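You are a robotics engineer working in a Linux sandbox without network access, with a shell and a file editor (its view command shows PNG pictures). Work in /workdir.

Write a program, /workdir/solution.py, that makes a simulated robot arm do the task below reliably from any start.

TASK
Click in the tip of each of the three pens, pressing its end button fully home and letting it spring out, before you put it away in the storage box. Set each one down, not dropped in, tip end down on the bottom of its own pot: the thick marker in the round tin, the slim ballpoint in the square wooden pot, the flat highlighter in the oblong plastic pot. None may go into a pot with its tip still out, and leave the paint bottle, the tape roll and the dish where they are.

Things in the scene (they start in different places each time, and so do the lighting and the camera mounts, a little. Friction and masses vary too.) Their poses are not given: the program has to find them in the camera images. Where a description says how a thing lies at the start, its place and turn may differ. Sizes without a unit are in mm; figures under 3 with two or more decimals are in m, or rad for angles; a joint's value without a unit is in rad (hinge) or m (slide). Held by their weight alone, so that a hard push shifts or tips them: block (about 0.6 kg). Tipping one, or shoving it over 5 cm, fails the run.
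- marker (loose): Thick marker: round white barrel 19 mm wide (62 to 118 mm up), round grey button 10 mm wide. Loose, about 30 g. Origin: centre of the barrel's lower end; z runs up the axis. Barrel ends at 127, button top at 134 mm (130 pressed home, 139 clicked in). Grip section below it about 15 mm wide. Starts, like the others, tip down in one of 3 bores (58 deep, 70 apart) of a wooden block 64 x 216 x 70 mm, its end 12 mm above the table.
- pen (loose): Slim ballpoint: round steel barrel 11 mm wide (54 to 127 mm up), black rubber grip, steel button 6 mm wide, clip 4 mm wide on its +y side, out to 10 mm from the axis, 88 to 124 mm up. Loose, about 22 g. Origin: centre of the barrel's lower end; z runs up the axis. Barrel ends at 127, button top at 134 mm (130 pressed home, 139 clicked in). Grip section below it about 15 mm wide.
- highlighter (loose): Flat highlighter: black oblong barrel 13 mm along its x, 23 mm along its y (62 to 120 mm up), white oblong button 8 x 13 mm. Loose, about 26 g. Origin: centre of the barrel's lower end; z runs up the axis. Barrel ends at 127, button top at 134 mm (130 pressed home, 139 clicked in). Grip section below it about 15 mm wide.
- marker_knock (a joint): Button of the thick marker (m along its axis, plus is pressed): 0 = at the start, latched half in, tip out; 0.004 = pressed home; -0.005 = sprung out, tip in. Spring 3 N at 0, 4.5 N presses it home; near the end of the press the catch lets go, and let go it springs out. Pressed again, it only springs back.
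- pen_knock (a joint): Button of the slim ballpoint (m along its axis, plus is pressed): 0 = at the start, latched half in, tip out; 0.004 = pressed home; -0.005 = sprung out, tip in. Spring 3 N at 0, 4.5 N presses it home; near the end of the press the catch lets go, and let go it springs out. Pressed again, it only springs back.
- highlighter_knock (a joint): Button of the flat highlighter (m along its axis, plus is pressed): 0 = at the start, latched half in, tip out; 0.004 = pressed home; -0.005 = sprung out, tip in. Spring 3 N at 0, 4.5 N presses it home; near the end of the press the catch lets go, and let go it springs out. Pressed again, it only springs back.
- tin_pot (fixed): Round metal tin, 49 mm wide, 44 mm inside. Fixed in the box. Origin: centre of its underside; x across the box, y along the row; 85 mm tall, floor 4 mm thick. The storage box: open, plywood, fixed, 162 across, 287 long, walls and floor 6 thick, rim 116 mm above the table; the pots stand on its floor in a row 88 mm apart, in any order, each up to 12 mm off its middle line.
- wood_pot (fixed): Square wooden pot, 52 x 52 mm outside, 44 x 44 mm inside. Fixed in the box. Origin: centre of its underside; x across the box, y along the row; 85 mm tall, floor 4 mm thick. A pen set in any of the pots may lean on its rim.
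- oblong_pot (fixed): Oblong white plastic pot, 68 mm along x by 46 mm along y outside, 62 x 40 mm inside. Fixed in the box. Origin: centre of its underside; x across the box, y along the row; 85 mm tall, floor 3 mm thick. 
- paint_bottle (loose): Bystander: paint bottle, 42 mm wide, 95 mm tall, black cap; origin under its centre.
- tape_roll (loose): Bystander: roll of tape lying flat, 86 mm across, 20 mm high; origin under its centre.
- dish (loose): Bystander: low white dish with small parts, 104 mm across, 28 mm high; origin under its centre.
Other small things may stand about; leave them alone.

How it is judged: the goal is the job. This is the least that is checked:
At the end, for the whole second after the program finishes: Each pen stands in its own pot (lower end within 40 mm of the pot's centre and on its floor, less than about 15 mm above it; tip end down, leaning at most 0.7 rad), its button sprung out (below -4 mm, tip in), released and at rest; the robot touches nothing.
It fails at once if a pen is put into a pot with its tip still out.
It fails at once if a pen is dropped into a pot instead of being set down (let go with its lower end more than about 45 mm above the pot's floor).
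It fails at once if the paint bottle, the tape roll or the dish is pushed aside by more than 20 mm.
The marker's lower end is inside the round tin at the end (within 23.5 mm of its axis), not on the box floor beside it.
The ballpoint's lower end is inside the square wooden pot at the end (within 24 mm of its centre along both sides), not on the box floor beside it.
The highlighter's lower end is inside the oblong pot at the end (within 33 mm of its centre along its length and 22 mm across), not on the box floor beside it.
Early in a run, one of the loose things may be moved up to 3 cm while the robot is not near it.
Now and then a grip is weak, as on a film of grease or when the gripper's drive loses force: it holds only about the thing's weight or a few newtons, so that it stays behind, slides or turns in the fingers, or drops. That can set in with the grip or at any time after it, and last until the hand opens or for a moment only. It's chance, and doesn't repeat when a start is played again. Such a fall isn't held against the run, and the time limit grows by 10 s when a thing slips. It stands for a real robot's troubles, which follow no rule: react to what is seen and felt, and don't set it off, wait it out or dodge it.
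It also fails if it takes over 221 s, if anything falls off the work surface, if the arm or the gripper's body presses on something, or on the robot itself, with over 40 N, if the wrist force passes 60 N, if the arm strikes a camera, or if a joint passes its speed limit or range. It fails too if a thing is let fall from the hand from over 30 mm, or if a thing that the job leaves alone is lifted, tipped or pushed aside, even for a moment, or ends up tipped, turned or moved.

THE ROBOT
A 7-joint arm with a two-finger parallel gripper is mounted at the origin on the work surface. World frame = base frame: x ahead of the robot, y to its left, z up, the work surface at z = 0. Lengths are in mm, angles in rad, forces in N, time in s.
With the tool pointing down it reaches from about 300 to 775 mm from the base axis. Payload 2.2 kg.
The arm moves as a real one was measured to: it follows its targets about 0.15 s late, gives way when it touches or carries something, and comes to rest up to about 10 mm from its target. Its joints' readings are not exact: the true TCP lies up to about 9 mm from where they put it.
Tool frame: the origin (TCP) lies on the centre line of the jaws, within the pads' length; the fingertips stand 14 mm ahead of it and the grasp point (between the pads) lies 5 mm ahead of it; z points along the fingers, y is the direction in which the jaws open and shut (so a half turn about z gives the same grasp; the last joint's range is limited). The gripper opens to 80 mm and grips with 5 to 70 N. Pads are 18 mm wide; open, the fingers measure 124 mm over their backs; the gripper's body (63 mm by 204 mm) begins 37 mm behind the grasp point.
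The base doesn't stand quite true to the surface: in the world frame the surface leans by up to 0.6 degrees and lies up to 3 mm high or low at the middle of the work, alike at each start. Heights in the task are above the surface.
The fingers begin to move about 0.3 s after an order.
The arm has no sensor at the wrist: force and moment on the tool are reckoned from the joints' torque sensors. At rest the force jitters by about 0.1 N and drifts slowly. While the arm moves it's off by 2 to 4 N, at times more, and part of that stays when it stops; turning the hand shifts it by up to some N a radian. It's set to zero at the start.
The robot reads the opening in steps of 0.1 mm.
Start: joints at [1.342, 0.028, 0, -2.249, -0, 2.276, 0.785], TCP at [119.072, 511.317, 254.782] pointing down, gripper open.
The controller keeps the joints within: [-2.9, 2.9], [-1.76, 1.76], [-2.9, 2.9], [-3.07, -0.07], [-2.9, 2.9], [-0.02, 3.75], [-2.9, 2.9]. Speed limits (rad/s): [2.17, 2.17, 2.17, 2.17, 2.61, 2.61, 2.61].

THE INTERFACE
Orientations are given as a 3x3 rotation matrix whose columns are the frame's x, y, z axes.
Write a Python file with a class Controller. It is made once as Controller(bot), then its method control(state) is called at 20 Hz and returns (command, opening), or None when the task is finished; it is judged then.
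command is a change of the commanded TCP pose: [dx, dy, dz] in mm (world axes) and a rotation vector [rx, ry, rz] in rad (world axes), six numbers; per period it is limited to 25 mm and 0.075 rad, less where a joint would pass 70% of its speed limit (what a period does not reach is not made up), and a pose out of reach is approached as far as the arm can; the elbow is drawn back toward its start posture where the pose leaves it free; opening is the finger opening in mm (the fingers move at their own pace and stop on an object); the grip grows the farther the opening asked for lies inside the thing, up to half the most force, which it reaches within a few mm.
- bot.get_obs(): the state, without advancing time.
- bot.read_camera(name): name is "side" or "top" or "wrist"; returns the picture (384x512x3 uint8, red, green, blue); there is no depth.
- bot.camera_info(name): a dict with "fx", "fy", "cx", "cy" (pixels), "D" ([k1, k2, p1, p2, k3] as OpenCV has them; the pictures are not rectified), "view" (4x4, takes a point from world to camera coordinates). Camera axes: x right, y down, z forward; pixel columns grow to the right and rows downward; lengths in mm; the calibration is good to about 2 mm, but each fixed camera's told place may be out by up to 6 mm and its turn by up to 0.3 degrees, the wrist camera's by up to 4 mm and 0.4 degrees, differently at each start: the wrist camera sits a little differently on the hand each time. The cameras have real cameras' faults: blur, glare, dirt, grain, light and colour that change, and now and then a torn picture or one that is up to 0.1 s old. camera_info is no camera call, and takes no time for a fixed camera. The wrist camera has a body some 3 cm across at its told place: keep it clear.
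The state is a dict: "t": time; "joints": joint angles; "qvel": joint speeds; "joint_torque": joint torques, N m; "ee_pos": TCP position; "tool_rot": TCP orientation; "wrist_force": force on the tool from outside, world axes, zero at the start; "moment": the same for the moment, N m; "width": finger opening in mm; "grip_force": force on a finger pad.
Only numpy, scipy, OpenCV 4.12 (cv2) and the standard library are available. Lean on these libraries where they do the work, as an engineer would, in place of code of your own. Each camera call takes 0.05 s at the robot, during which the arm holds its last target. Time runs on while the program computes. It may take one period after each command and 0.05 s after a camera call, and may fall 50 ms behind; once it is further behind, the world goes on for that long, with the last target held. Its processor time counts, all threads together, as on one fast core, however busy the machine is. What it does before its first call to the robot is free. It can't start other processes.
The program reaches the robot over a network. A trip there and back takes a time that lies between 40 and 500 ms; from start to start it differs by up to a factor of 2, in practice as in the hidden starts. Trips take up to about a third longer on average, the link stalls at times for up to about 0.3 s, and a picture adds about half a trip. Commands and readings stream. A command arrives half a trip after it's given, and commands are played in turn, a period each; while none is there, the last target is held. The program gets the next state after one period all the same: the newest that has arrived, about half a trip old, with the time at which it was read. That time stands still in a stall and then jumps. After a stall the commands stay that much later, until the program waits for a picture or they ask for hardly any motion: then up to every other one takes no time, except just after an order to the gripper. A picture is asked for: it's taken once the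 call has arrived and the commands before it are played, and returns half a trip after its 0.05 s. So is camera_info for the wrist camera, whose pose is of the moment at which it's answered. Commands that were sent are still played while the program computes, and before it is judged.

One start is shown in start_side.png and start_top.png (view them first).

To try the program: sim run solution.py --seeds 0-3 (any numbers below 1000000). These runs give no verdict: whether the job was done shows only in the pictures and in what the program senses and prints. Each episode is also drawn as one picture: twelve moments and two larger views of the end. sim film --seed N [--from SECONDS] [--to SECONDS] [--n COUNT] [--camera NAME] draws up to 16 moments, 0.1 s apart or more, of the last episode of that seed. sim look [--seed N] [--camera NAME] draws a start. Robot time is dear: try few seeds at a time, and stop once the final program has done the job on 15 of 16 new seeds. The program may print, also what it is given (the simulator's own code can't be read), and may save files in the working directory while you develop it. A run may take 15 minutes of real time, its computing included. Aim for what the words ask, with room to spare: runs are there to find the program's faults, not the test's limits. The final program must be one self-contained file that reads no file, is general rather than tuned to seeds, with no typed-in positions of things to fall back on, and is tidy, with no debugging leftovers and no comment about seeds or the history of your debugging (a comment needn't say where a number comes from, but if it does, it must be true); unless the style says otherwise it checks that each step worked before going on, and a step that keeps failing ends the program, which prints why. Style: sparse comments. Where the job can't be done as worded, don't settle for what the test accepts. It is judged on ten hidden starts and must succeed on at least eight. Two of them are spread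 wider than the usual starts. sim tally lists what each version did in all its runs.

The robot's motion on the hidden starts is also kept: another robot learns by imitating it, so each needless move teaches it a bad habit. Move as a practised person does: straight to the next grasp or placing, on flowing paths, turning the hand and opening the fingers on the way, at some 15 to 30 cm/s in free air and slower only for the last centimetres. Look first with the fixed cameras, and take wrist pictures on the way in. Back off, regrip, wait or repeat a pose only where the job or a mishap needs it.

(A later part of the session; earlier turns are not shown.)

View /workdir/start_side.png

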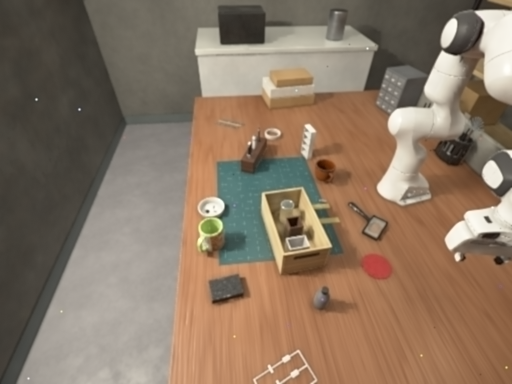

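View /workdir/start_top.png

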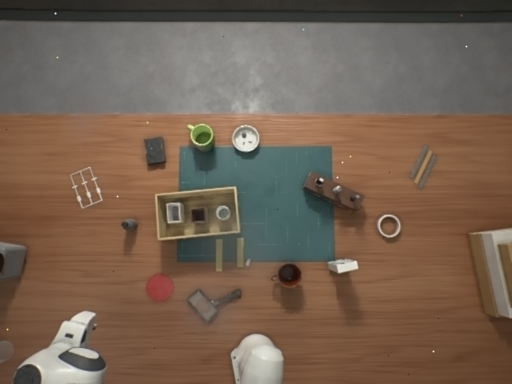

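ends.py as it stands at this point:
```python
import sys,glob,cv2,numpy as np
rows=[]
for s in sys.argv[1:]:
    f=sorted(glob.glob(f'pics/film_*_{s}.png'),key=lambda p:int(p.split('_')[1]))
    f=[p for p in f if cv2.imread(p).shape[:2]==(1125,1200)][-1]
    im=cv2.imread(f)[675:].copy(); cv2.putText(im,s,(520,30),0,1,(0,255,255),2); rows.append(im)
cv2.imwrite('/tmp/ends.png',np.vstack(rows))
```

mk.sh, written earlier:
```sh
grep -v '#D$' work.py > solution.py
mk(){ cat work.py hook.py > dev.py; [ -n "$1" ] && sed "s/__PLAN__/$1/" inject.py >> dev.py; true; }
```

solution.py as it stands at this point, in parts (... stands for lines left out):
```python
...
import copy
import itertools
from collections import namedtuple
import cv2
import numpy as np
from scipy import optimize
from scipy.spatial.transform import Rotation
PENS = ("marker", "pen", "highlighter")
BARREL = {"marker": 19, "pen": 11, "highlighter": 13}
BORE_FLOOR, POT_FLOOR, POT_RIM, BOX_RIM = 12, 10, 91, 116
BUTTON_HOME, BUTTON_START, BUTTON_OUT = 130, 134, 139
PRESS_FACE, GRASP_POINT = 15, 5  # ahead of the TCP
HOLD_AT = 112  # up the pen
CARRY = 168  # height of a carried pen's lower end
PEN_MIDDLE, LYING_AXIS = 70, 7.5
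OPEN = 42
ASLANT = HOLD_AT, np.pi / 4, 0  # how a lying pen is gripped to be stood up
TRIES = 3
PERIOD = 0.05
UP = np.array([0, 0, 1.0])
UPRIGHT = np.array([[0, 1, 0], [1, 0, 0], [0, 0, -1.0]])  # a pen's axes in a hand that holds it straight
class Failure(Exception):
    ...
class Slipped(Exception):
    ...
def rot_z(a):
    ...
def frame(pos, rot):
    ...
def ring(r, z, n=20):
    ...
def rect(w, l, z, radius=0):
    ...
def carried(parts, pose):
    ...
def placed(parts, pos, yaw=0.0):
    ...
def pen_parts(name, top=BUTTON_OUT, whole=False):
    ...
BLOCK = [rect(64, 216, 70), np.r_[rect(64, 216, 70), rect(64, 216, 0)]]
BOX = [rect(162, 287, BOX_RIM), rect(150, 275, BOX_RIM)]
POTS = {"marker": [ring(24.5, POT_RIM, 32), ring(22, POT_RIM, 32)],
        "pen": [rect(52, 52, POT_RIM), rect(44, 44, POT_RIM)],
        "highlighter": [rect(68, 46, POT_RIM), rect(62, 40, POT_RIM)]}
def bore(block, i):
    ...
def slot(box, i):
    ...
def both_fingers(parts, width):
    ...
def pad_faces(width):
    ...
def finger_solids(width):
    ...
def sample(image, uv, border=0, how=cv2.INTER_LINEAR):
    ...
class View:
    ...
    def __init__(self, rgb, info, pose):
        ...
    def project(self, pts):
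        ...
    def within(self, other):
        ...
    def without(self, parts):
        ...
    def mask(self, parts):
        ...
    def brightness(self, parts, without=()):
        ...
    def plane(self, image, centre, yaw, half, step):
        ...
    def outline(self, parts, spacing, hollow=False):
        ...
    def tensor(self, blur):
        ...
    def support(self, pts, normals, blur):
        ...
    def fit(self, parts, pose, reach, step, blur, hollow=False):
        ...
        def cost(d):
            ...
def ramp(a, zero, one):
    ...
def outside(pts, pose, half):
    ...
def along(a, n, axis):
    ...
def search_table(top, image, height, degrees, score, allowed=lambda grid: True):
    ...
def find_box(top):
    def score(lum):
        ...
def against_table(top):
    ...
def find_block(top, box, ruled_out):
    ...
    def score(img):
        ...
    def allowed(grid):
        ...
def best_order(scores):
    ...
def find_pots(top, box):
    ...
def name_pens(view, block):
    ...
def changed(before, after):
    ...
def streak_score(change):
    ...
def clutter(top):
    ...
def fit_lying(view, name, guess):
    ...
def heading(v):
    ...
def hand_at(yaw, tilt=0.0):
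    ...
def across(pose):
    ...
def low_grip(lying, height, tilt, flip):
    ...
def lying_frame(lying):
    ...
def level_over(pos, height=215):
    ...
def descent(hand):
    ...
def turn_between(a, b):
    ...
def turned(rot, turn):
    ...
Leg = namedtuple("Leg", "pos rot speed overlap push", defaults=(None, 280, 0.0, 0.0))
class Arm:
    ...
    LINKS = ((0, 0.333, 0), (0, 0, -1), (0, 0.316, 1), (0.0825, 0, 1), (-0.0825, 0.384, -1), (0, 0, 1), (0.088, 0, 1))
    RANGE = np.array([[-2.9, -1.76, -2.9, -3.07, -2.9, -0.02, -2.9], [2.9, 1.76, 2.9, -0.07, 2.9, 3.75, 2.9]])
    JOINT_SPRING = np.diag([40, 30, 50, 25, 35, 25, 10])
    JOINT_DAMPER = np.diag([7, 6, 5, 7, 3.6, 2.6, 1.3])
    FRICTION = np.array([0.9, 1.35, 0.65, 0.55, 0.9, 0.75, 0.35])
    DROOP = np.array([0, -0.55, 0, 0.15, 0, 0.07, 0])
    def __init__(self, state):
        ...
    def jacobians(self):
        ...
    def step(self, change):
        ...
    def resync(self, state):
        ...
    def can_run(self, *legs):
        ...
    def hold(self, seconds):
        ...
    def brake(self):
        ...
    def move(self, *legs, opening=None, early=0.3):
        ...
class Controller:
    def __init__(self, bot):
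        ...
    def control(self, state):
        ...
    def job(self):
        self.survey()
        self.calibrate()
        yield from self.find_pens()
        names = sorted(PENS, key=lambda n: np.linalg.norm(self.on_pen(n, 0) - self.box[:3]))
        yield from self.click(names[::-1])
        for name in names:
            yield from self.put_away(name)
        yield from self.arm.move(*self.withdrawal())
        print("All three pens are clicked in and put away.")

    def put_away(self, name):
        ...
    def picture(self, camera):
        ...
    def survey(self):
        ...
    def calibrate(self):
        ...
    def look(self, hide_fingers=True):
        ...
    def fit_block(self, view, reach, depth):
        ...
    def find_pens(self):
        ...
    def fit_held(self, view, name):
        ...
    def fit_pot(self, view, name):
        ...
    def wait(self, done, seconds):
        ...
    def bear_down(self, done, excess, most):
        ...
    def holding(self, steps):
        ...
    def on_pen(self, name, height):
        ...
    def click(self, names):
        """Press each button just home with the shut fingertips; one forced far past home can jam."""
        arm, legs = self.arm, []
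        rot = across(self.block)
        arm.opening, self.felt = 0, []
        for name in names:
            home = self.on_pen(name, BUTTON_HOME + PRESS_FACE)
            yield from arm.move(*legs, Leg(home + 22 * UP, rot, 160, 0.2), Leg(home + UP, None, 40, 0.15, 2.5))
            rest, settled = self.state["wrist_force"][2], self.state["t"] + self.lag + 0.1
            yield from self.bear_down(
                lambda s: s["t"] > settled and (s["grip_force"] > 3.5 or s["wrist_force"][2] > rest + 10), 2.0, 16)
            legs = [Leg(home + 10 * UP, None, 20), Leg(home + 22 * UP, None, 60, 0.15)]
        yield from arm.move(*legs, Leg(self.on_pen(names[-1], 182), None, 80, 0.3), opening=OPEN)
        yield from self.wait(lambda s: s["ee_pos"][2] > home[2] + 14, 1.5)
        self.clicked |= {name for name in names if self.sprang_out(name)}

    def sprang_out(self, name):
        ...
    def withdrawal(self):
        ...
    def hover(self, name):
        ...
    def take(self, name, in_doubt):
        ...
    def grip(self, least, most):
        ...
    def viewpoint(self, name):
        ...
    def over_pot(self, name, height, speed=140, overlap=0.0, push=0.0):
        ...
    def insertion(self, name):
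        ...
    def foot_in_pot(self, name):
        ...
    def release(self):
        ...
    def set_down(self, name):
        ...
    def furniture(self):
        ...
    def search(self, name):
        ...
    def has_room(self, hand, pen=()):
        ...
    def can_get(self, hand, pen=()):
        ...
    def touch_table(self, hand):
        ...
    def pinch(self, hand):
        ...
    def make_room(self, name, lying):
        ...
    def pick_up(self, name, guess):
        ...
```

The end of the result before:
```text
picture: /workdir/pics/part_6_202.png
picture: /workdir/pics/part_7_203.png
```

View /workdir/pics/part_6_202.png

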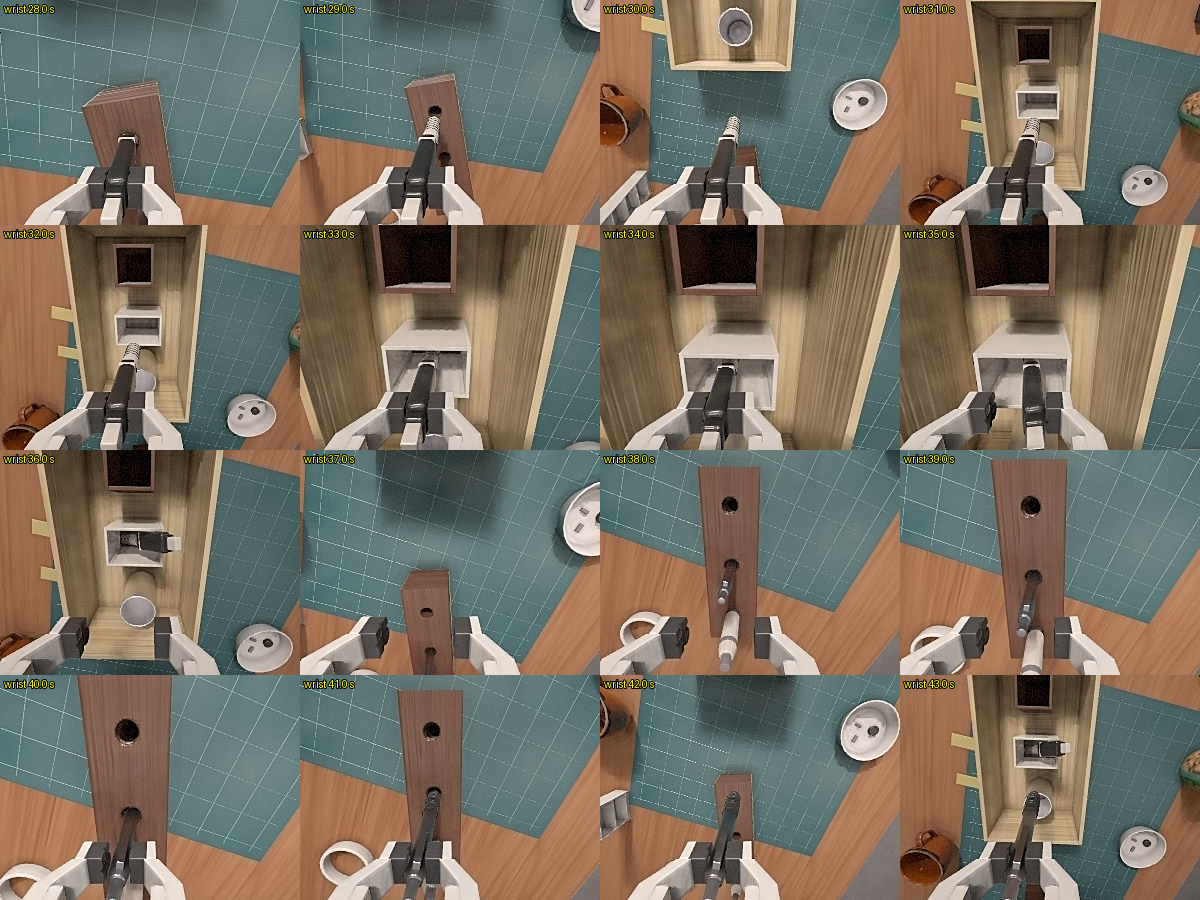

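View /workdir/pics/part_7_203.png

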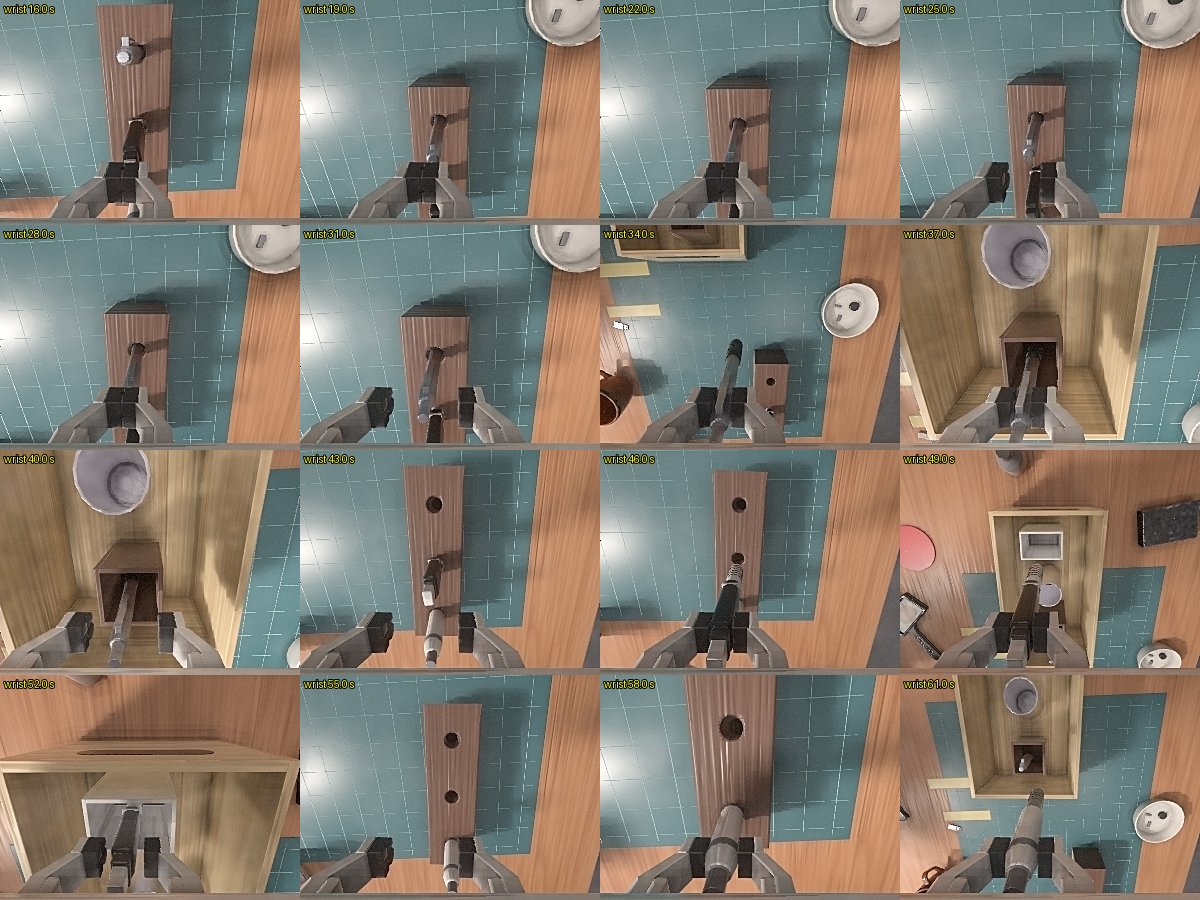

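```bash
cd /workdir && sim film --seed 202 --camera wrist --from 19.5 --to 27 --n 16; sim film --seed 203 --camera wrist --from 23.5 --to 31 --n 16; python3 - <<'E'
import cv2,numpy as np
def c(im,k): y,x=divmod(k,4); return cv2.resize(im[y*225+95:y*225+195,x*300+110:x*300+150],None,fx=3,fy=3,interpolation=cv2.INTER_CUBIC)
cv2.imwrite('/tmp/z.png',np.vstack([np.hstack([c(cv2.imread(f),k) for k in range(16)]) for f in ('pics/part_8_202.png','pics/part_9_203.png')]))
E
```

View /tmp/z.png

```text
picture: /workdir/pics/part_8_202.png
picture: /workdir/pics/part_9_203.png
```

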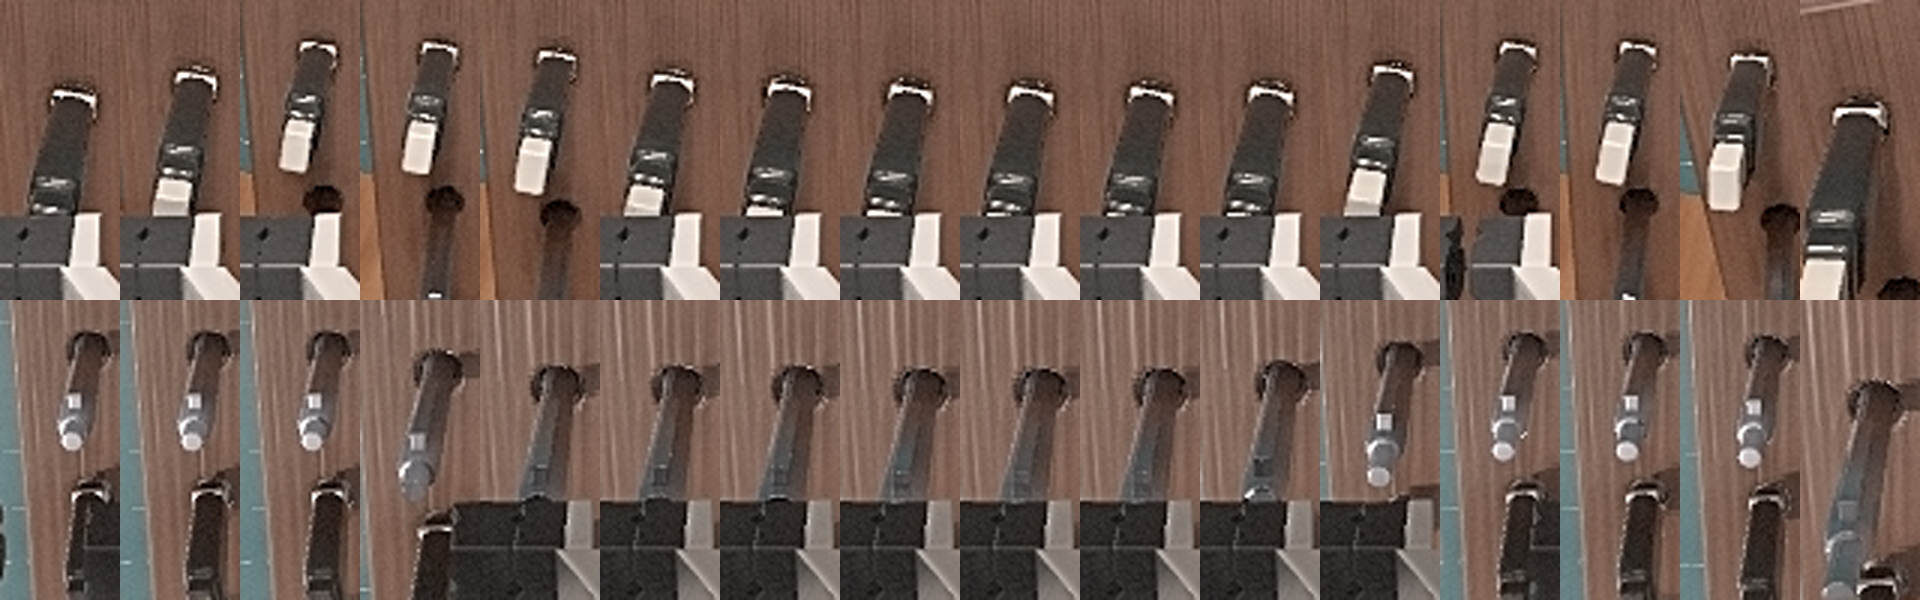

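```bash
cd /workdir && cat > exp.sh <<'E'
python3 - "$1" <<'P'
import sys
s=open('work.py').read()
s=s.replace("Leg(home + UP, None, 40, 0.15, 2.5))",sys.argv[1]+")")
s=s.replace("        for name in names:\n            yield from self.put_away(name)\n","        print(self.clicked)\n")
open('dev.py','w').write(s+open('hook.py').read())
P
E
sed -e "s/^sel=.*/sel=L[-int(sys.argv[1]):]/" t24.py > t26.py
sh exp.sh "Leg(home + 5 * UP, None, 45, 0.15), Leg(home + UP, None, 12, 0.1, 3.5)"; sim run dev.py --seeds 202,203 | grep "click\|{\|seed"; python3 t26.py 6
```

View /tmp/z.png

```text
seed 202: ran (22.45 s, 0.76 s of it while the program computed)
  peaks (forces smoothed over 0.04 s; joint_speed as a share of its limit): {'wrist_N': 9.85, 'joint_speed': 0.4}
      click marker [-2.62  2.35 -5.63] max 4.9 1.3:1.8 2.6:1.6 3.5:1.5 6.2:1.2 9.8:0.1 12.1:0.0
      click pen [-3.34  2.35 -5.96] max 5.0 1.4:1.8 2.5:1.6 3.7:1.5 6.4:1.2 9.2:0.9 12.2:0.0
      click highlighter [-2.53  3.12 -6.  ] max 5.0 1.4:1.7 3.2:1.5 5.7:1.3 8.3:1.0 11.3:0.0
    {'marker', 'pen', 'highlighter'}
    All three pens are clicked in and put away.
seed 203: ran (24.23 s, 0.72 s of it while the program computed)
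  peaks (forces smoothed over 0.04 s; joint_speed as a share of its limit): {'wrist_N': 8.98, 'joint_speed': 0.39}
      click marker [-2.25  1.63 -3.92] max 4.5 1.0:1.8 2.2:1.7 3.9:1.5 5.6:1.3 7.5:1.1 10.7:0.0 12.4:0.0
      click highlighter [-2.17  1.73 -3.55] max 4.8 1.6:1.7 3.6:1.5 6.4:1.2 8.8:1.0 10.1:0.0 10.5:0.0 10.4:0.0 10.4:0.0 10.6:0.0 11.1:0.0 11.9:0.0
      click pen [-2.1   2.15 -3.24] max 4.2 1.9:1.7 3.1:1.6 4.9:1.4 8.7:1.0 11.0:0.0 12.3:0.0 12.9:0.0
    {'pen', 'marker', 'highlighter'}
    All three pens are clicked in and put away.
seed 202 drawn, picture: /workdir/pics/film_42_202.png
seed 203 drawn, picture: /workdir/pics/film_42_203.png
```

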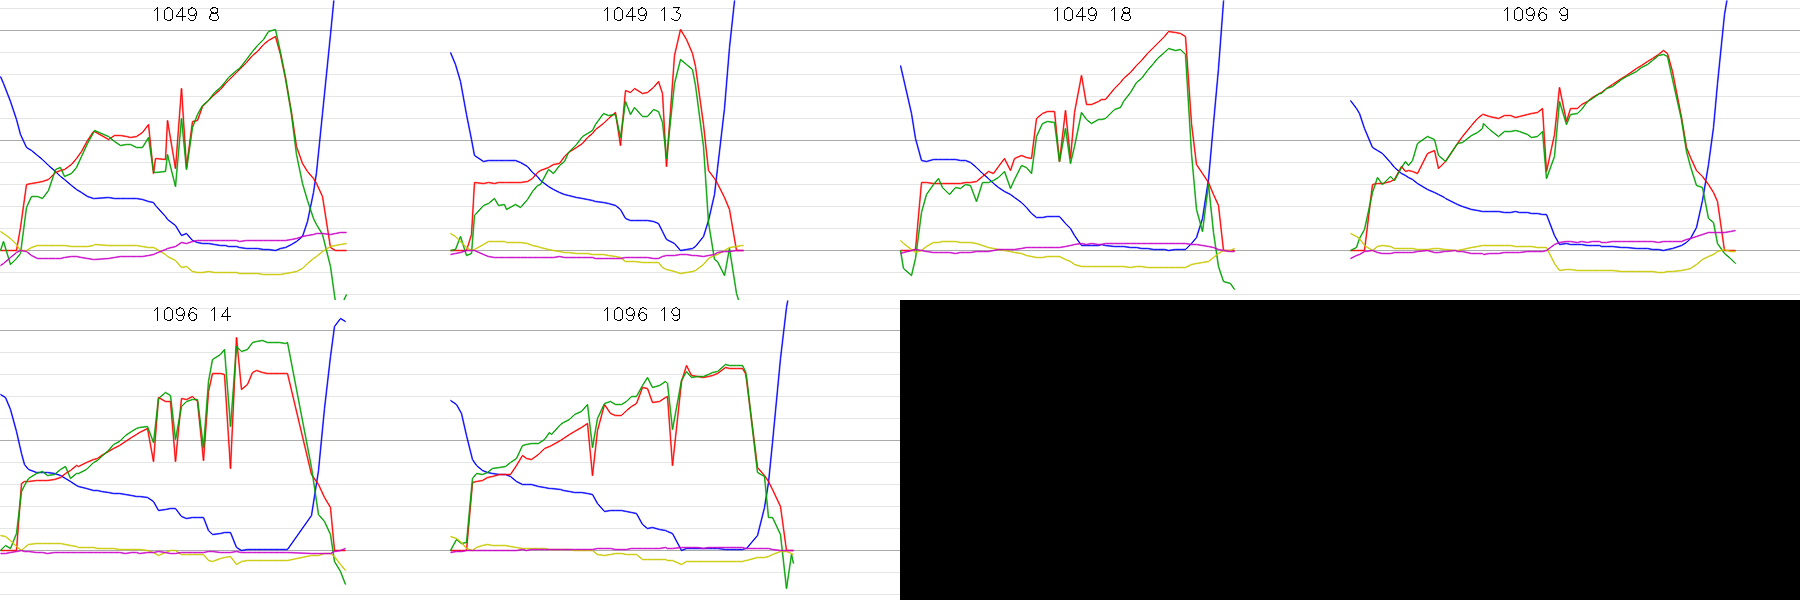

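```bash
cd /workdir && python3 - <<'E'
s=open('work.py').read()
s=s.replace("rest + 10), 2.0, 16)\n","rest + 10), 2.0, 16)\n            yield from arm.hold(0.3)  # the button goes home in jerks\n")
open('work.py','w').write(s)
E
. ./mk.sh; sed -n 690,720p solution.py; sim run solution.py --seeds 300-303 && python3 ends.py 300 301 302 303
```

View /tmp/ends.png

```text
    def click(self, names):
        """Press each button just home with the shut fingertips; one forced far past home can jam."""
        arm, legs = self.arm, []
        rot = across(self.block)
        arm.opening, self.felt = 0, []
        for name in names:
            home = self.on_pen(name, BUTTON_HOME + PRESS_FACE)
            yield from arm.move(*legs, Leg(home + 22 * UP, rot, 160, 0.2), Leg(home + UP, None, 40, 0.15, 2.5))
            rest, settled = self.state["wrist_force"][2], self.state["t"] + self.lag + 0.1
            yield from self.bear_down(
                lambda s: s["t"] > settled and (s["grip_force"] > 3.5 or s["wrist_force"][2] > rest + 10), 2.0, 16)
            yield from arm.hold(0.3)  # the button goes home in jerks
            legs = [Leg(home + 10 * UP, None, 20), Leg(home + 22 * UP, None, 60, 0.15)]
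        yield from arm.move(*legs, Leg(self.on_pen(names[-1], 182), None, 80, 0.3), opening=OPEN)
        yield from self.wait(lambda s: s["ee_pos"][2] > home[2] + 14, 1.5)
        self.clicked |= {name for name in names if self.sprang_out(name)}

    def sprang_out(self, name):
        """A freed button follows the fingertips up for 9 mm, a latched one for 4."""
        felt = np.array(self.felt)
        felt = felt[np.linalg.norm(felt[:, :3] - self.on_pen(name, BUTTON_HOME + PRESS_FACE), axis=1) < 20]
        if not len(felt):
            return False
        height, force = felt[felt[:, 2].argmin():, 2:].T
        height = height - height[0]
        return felt[:, 3].max() > 2.5 and ((height > 5.3) & (force > 0.2) & (force < 1.4)).any()

    def withdrawal(self):
        """The leg that lifts the fingers clear of the pens' tops, if they are not already."""
        rise = self.block[2] + 215 - self.arm.pos[2]
        return [Leg(self.arm.pos + rise * UP, None, 200)] if rise > 35 else []
seed 300: ran (55.88 s, 1.32 s of it while the program computed)
  peaks (forces smoothed over 0.04 s; joint_speed as a share of its limit): {'wrist_N': 10.53, 'joint_speed': 0.33}
  printed:
    All three pens are clicked in and put away.
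seed 301: ran (72.64 s, 1.34 s of it while the program computed)
  peaks (forces smoothed over 0.04 s; joint_speed as a share of its limit): {'wrist_N': 9.7, 'joint_speed': 0.45}
  printed:
    Pressing the marker again.
    All three pens are clicked in and put away.
seed 302: ran (57.81 s, 1.27 s of it while the program computed)
  peaks (forces smoothed over 0.04 s; joint_speed as a share of its limit): {'wrist_N': 10.46, 'joint_speed': 0.41}
  printed:
    All three pens are clicked in and put away.
seed 303: ran (56.28 s, 1.33 s of it while the program computed)
  peaks (forces smoothed over 0.04 s; joint_speed as a share of its limit): {'wrist_N': 10.8, 'joint_speed': 0.56}
  printed:
    All three pens are clicked in and put away.
seed 300 drawn, picture: /workdir/pics/film_46_300.png
seed 301 drawn, picture: /workdir/pics/film_46_301.png
seed 302 drawn, picture: /workdir/pics/film_46_302.png
seed 303 drawn, picture: /workdir/pics/film_46_303.png
4 run
```

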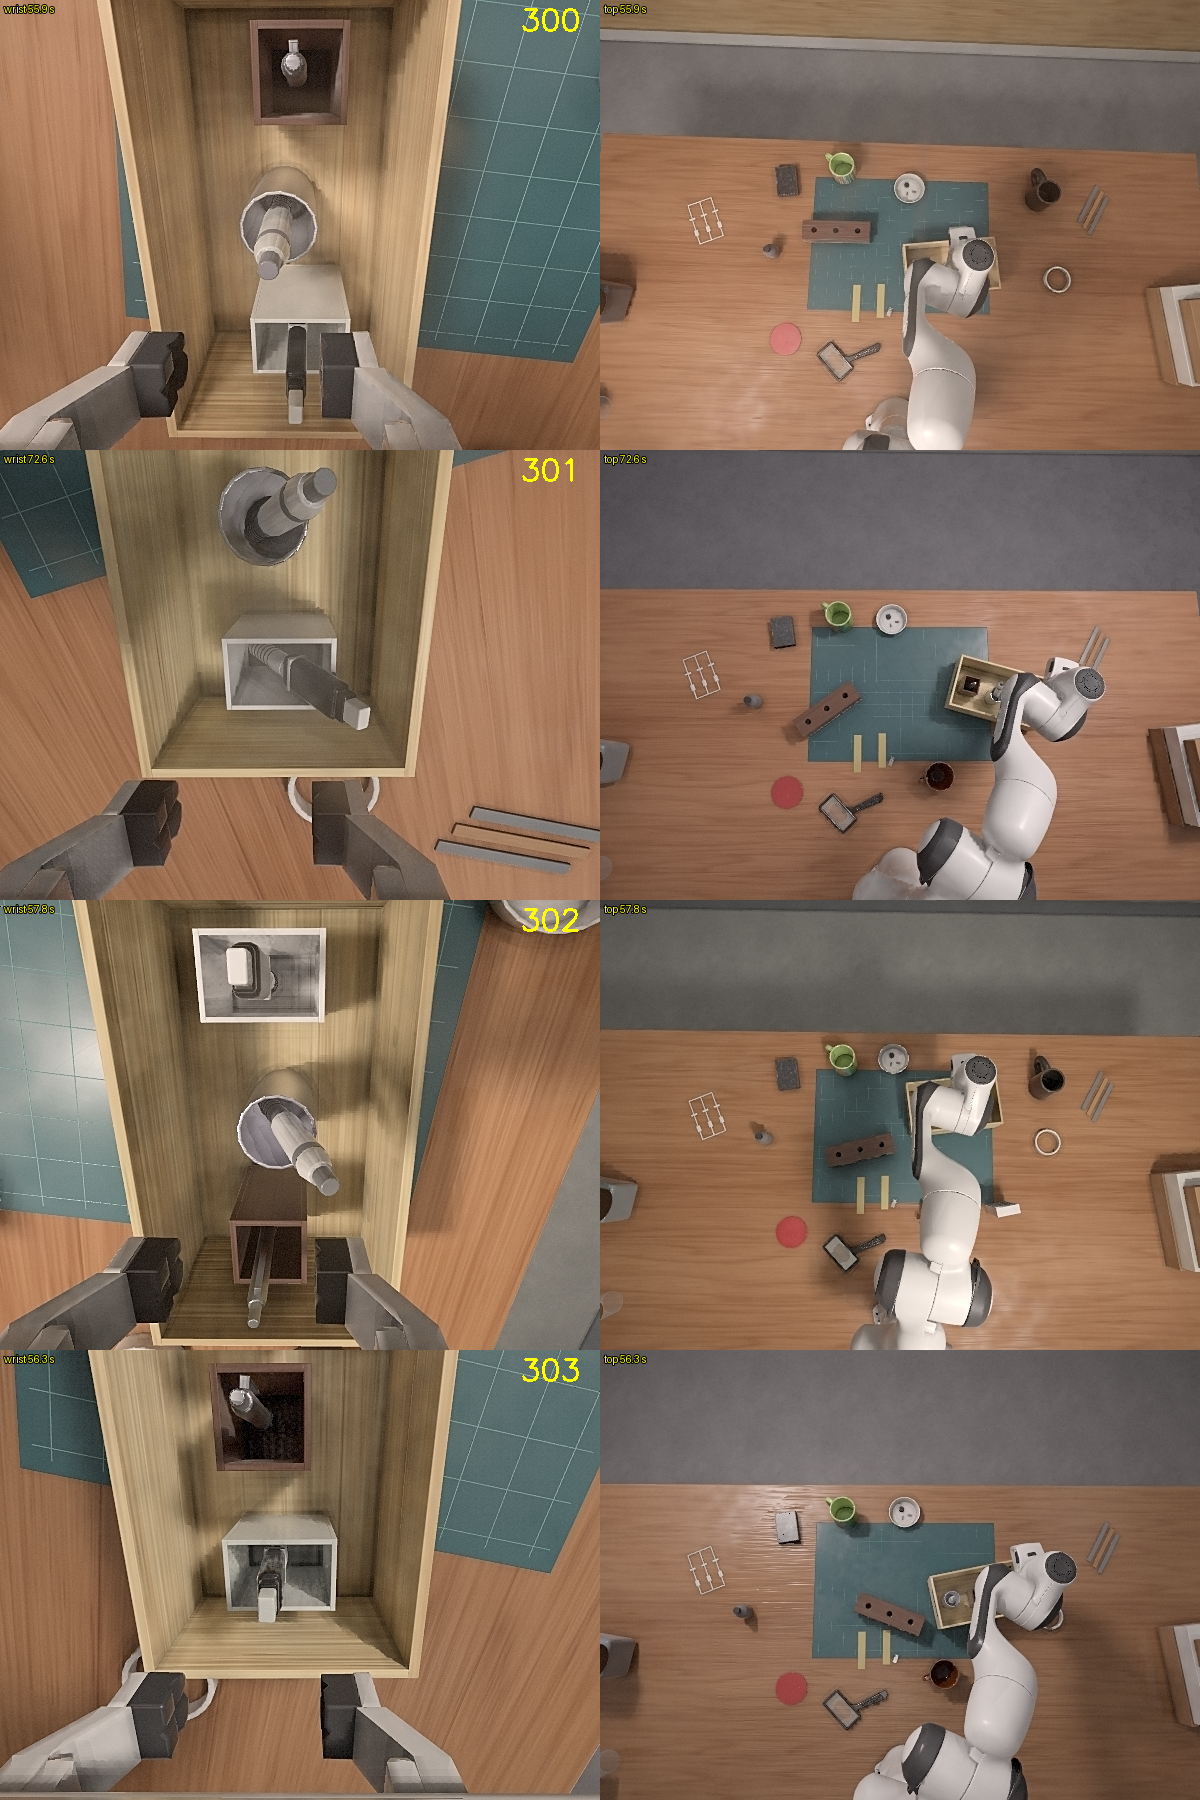

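```bash
cd /workdir && sim run solution.py --seeds 304-307 && python3 ends.py 304 305 306 307; sim film --seed 301 --camera wrist --from 69.6 --to 72.6 --n 16
```

View /tmp/ends.png

View /workdir/pics/part_10_301.png

```text
seed 304: ran (58.56 s, 1.29 s of it while the program computed)
  peaks (forces smoothed over 0.04 s; joint_speed as a share of its limit): {'wrist_N': 9.75, 'joint_speed': 0.4}
  printed:
    All three pens are clicked in and put away.
seed 305: ran (58.53 s, 1.26 s of it while the program computed)
  peaks (forces smoothed over 0.04 s; joint_speed as a share of its limit): {'wrist_N': 9.88, 'joint_speed': 0.32}
  printed:
    All three pens are clicked in and put away.
seed 306: ran (58.37 s, 1.27 s of it while the program computed)
  peaks (forces smoothed over 0.04 s; joint_speed as a share of its limit): {'wrist_N': 9.95, 'joint_speed': 0.33}
  printed:
    All three pens are clicked in and put away.
seed 307: ran (60.93 s, 1.27 s of it while the program computed)
  peaks (forces smoothed over 0.04 s; joint_speed as a share of its limit): {'wrist_N': 9.51, 'joint_speed': 0.4}
  printed:
    All three pens are clicked in and put away.
seed 304 drawn, picture: /workdir/pics/film_50_304.png
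seed 305 drawn, picture: /workdir/pics/film_50_305.png
seed 306 drawn, picture: /workdir/pics/film_50_306.png
seed 307 drawn, picture: /workdir/pics/film_50_307.png
4 run
picture: /workdir/pics/part_10_301.png
```

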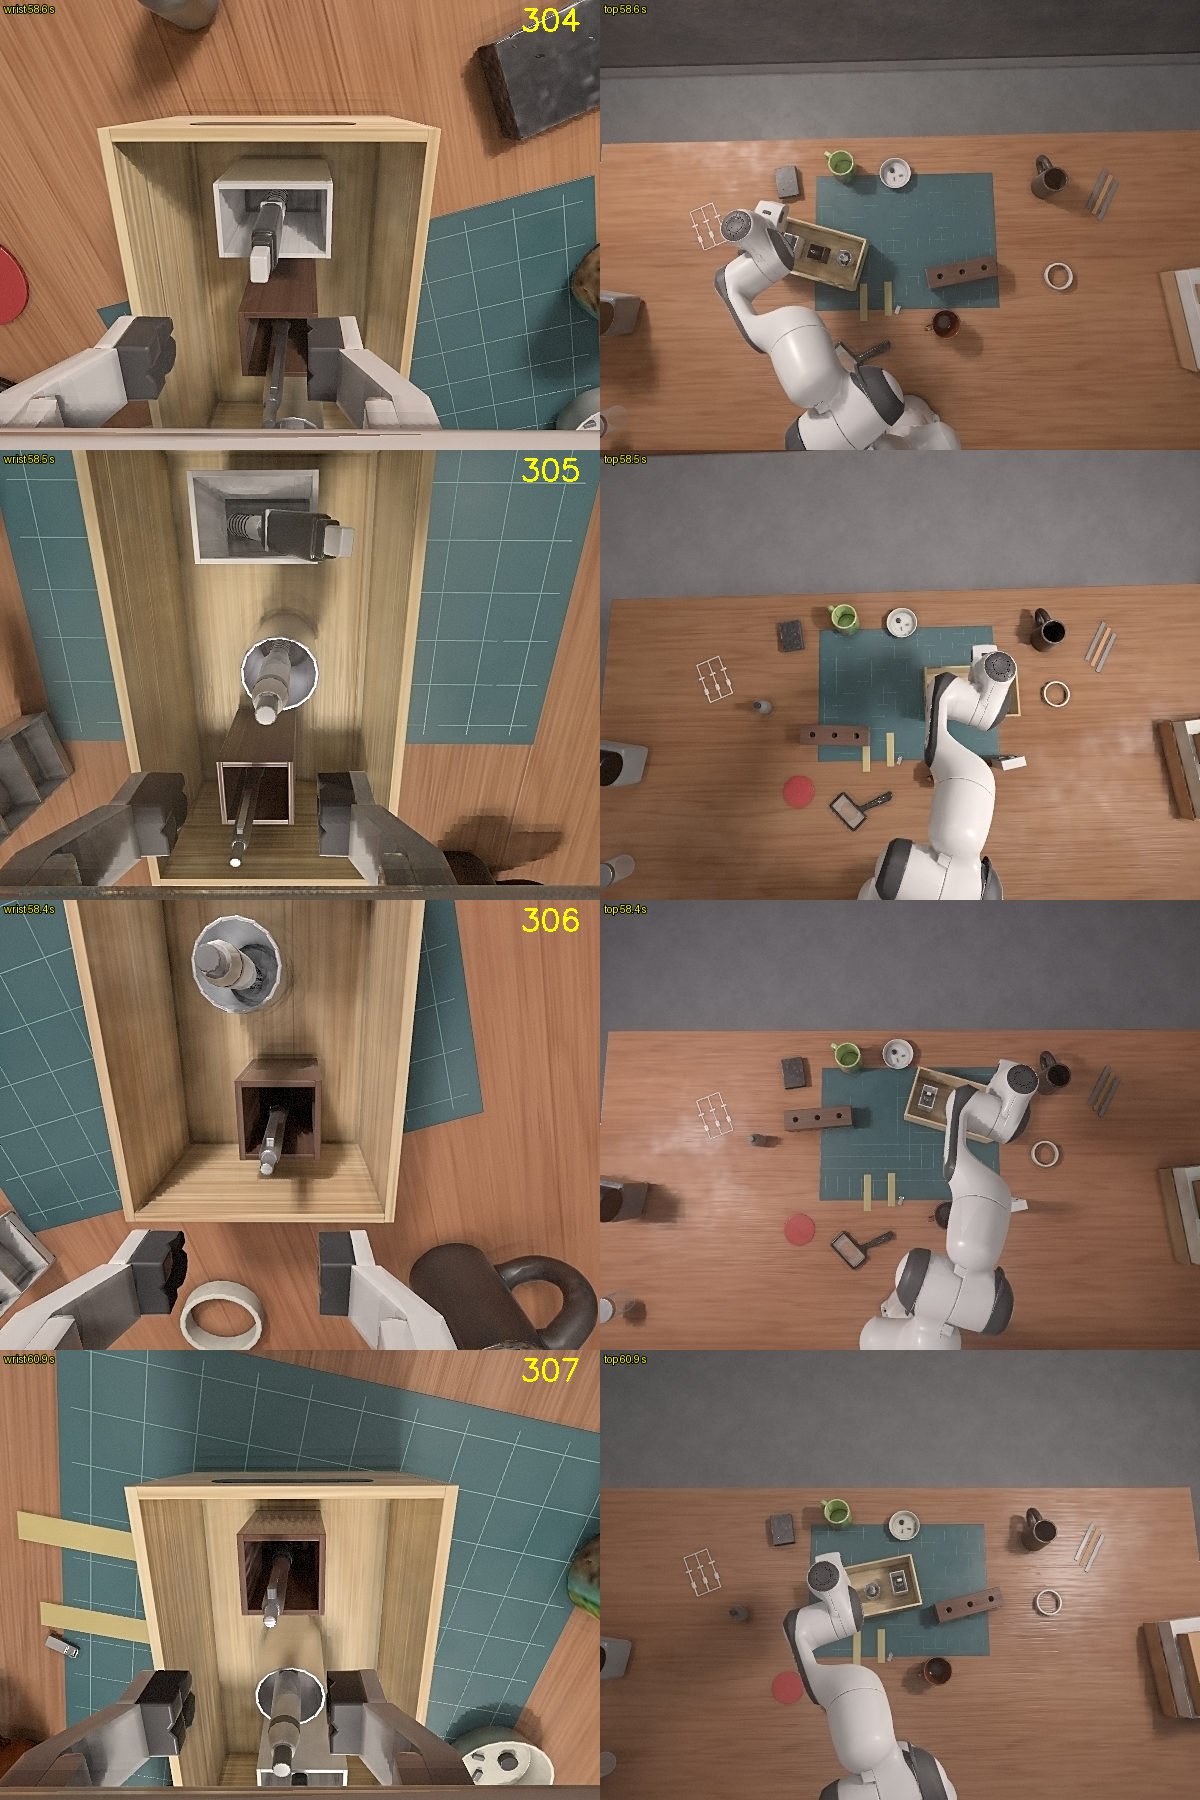

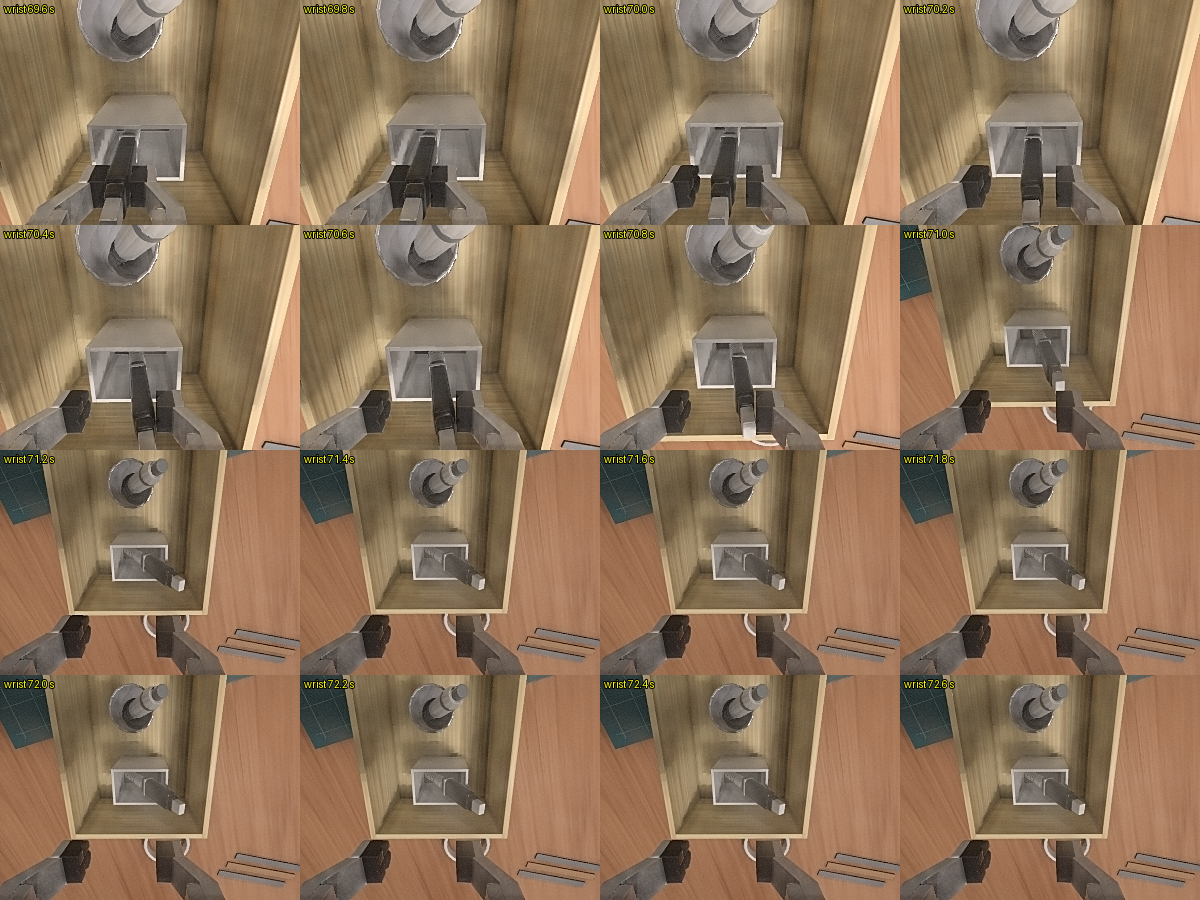

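```bash
cd /workdir && python3 - <<'E'
s=open('work.py').read()
s=s.replace("        yield from self.arm.move(*self.withdrawal())\n        print(\"All","        yield from self.arm.move(*self.withdrawal())\n        yield from self.arm.hold(1.0)  # the last pen may still be tipping against its rim\n        print(\"All")
open('work.py','w').write(s)
E
. ./mk.sh; sed -n 526,540p solution.py; sim run solution.py --seeds 400-403 && python3 ends.py 400 401 402 403
```

View /tmp/ends.png

```text

    def job(self):
        self.survey()
        self.calibrate()
        yield from self.find_pens()
        names = sorted(PENS, key=lambda n: np.linalg.norm(self.on_pen(n, 0) - self.box[:3]))
        yield from self.click(names[::-1])
        for name in names:
            yield from self.put_away(name)
        yield from self.arm.move(*self.withdrawal())
        yield from self.arm.hold(1.0)  # the last pen may still be tipping against its rim
        print("All three pens are clicked in and put away.")

    def put_away(self, name):
        for attempt in range(TRIES + 1):
seed 400: ran (58.7 s, 1.29 s of it while the program computed)
  peaks (forces smoothed over 0.04 s; joint_speed as a share of its limit): {'wrist_N': 9.79, 'joint_speed': 0.33}
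  printed:
    All three pens are clicked in and put away.
seed 401: ran (63.58 s, 1.34 s of it while the program computed)
  peaks (forces smoothed over 0.04 s; joint_speed as a share of its limit): {'wrist_N': 9.23, 'joint_speed': 0.43}
  printed:
    All three pens are clicked in and put away.
seed 402: ran (65.48 s, 1.37 s of it while the program computed)
  peaks (forces smoothed over 0.04 s; joint_speed as a share of its limit): {'wrist_N': 10.23, 'joint_speed': 0.33}
  printed:
    Pressing the marker again.
    All three pens are clicked in and put away.
seed 403: ran (62.12 s, 1.27 s of it while the program computed)
  peaks (forces smoothed over 0.04 s; joint_speed as a share of its limit): {'wrist_N': 9.8, 'joint_speed': 0.38}
  printed:
    All three pens are clicked in and put away.
seed 400 drawn, picture: /workdir/pics/film_54_400.png
seed 401 drawn, picture: /workdir/pics/film_54_401.png
seed 402 drawn, picture: /workdir/pics/film_54_402.png
seed 403 drawn, picture: /workdir/pics/film_54_403.png
4 run
```

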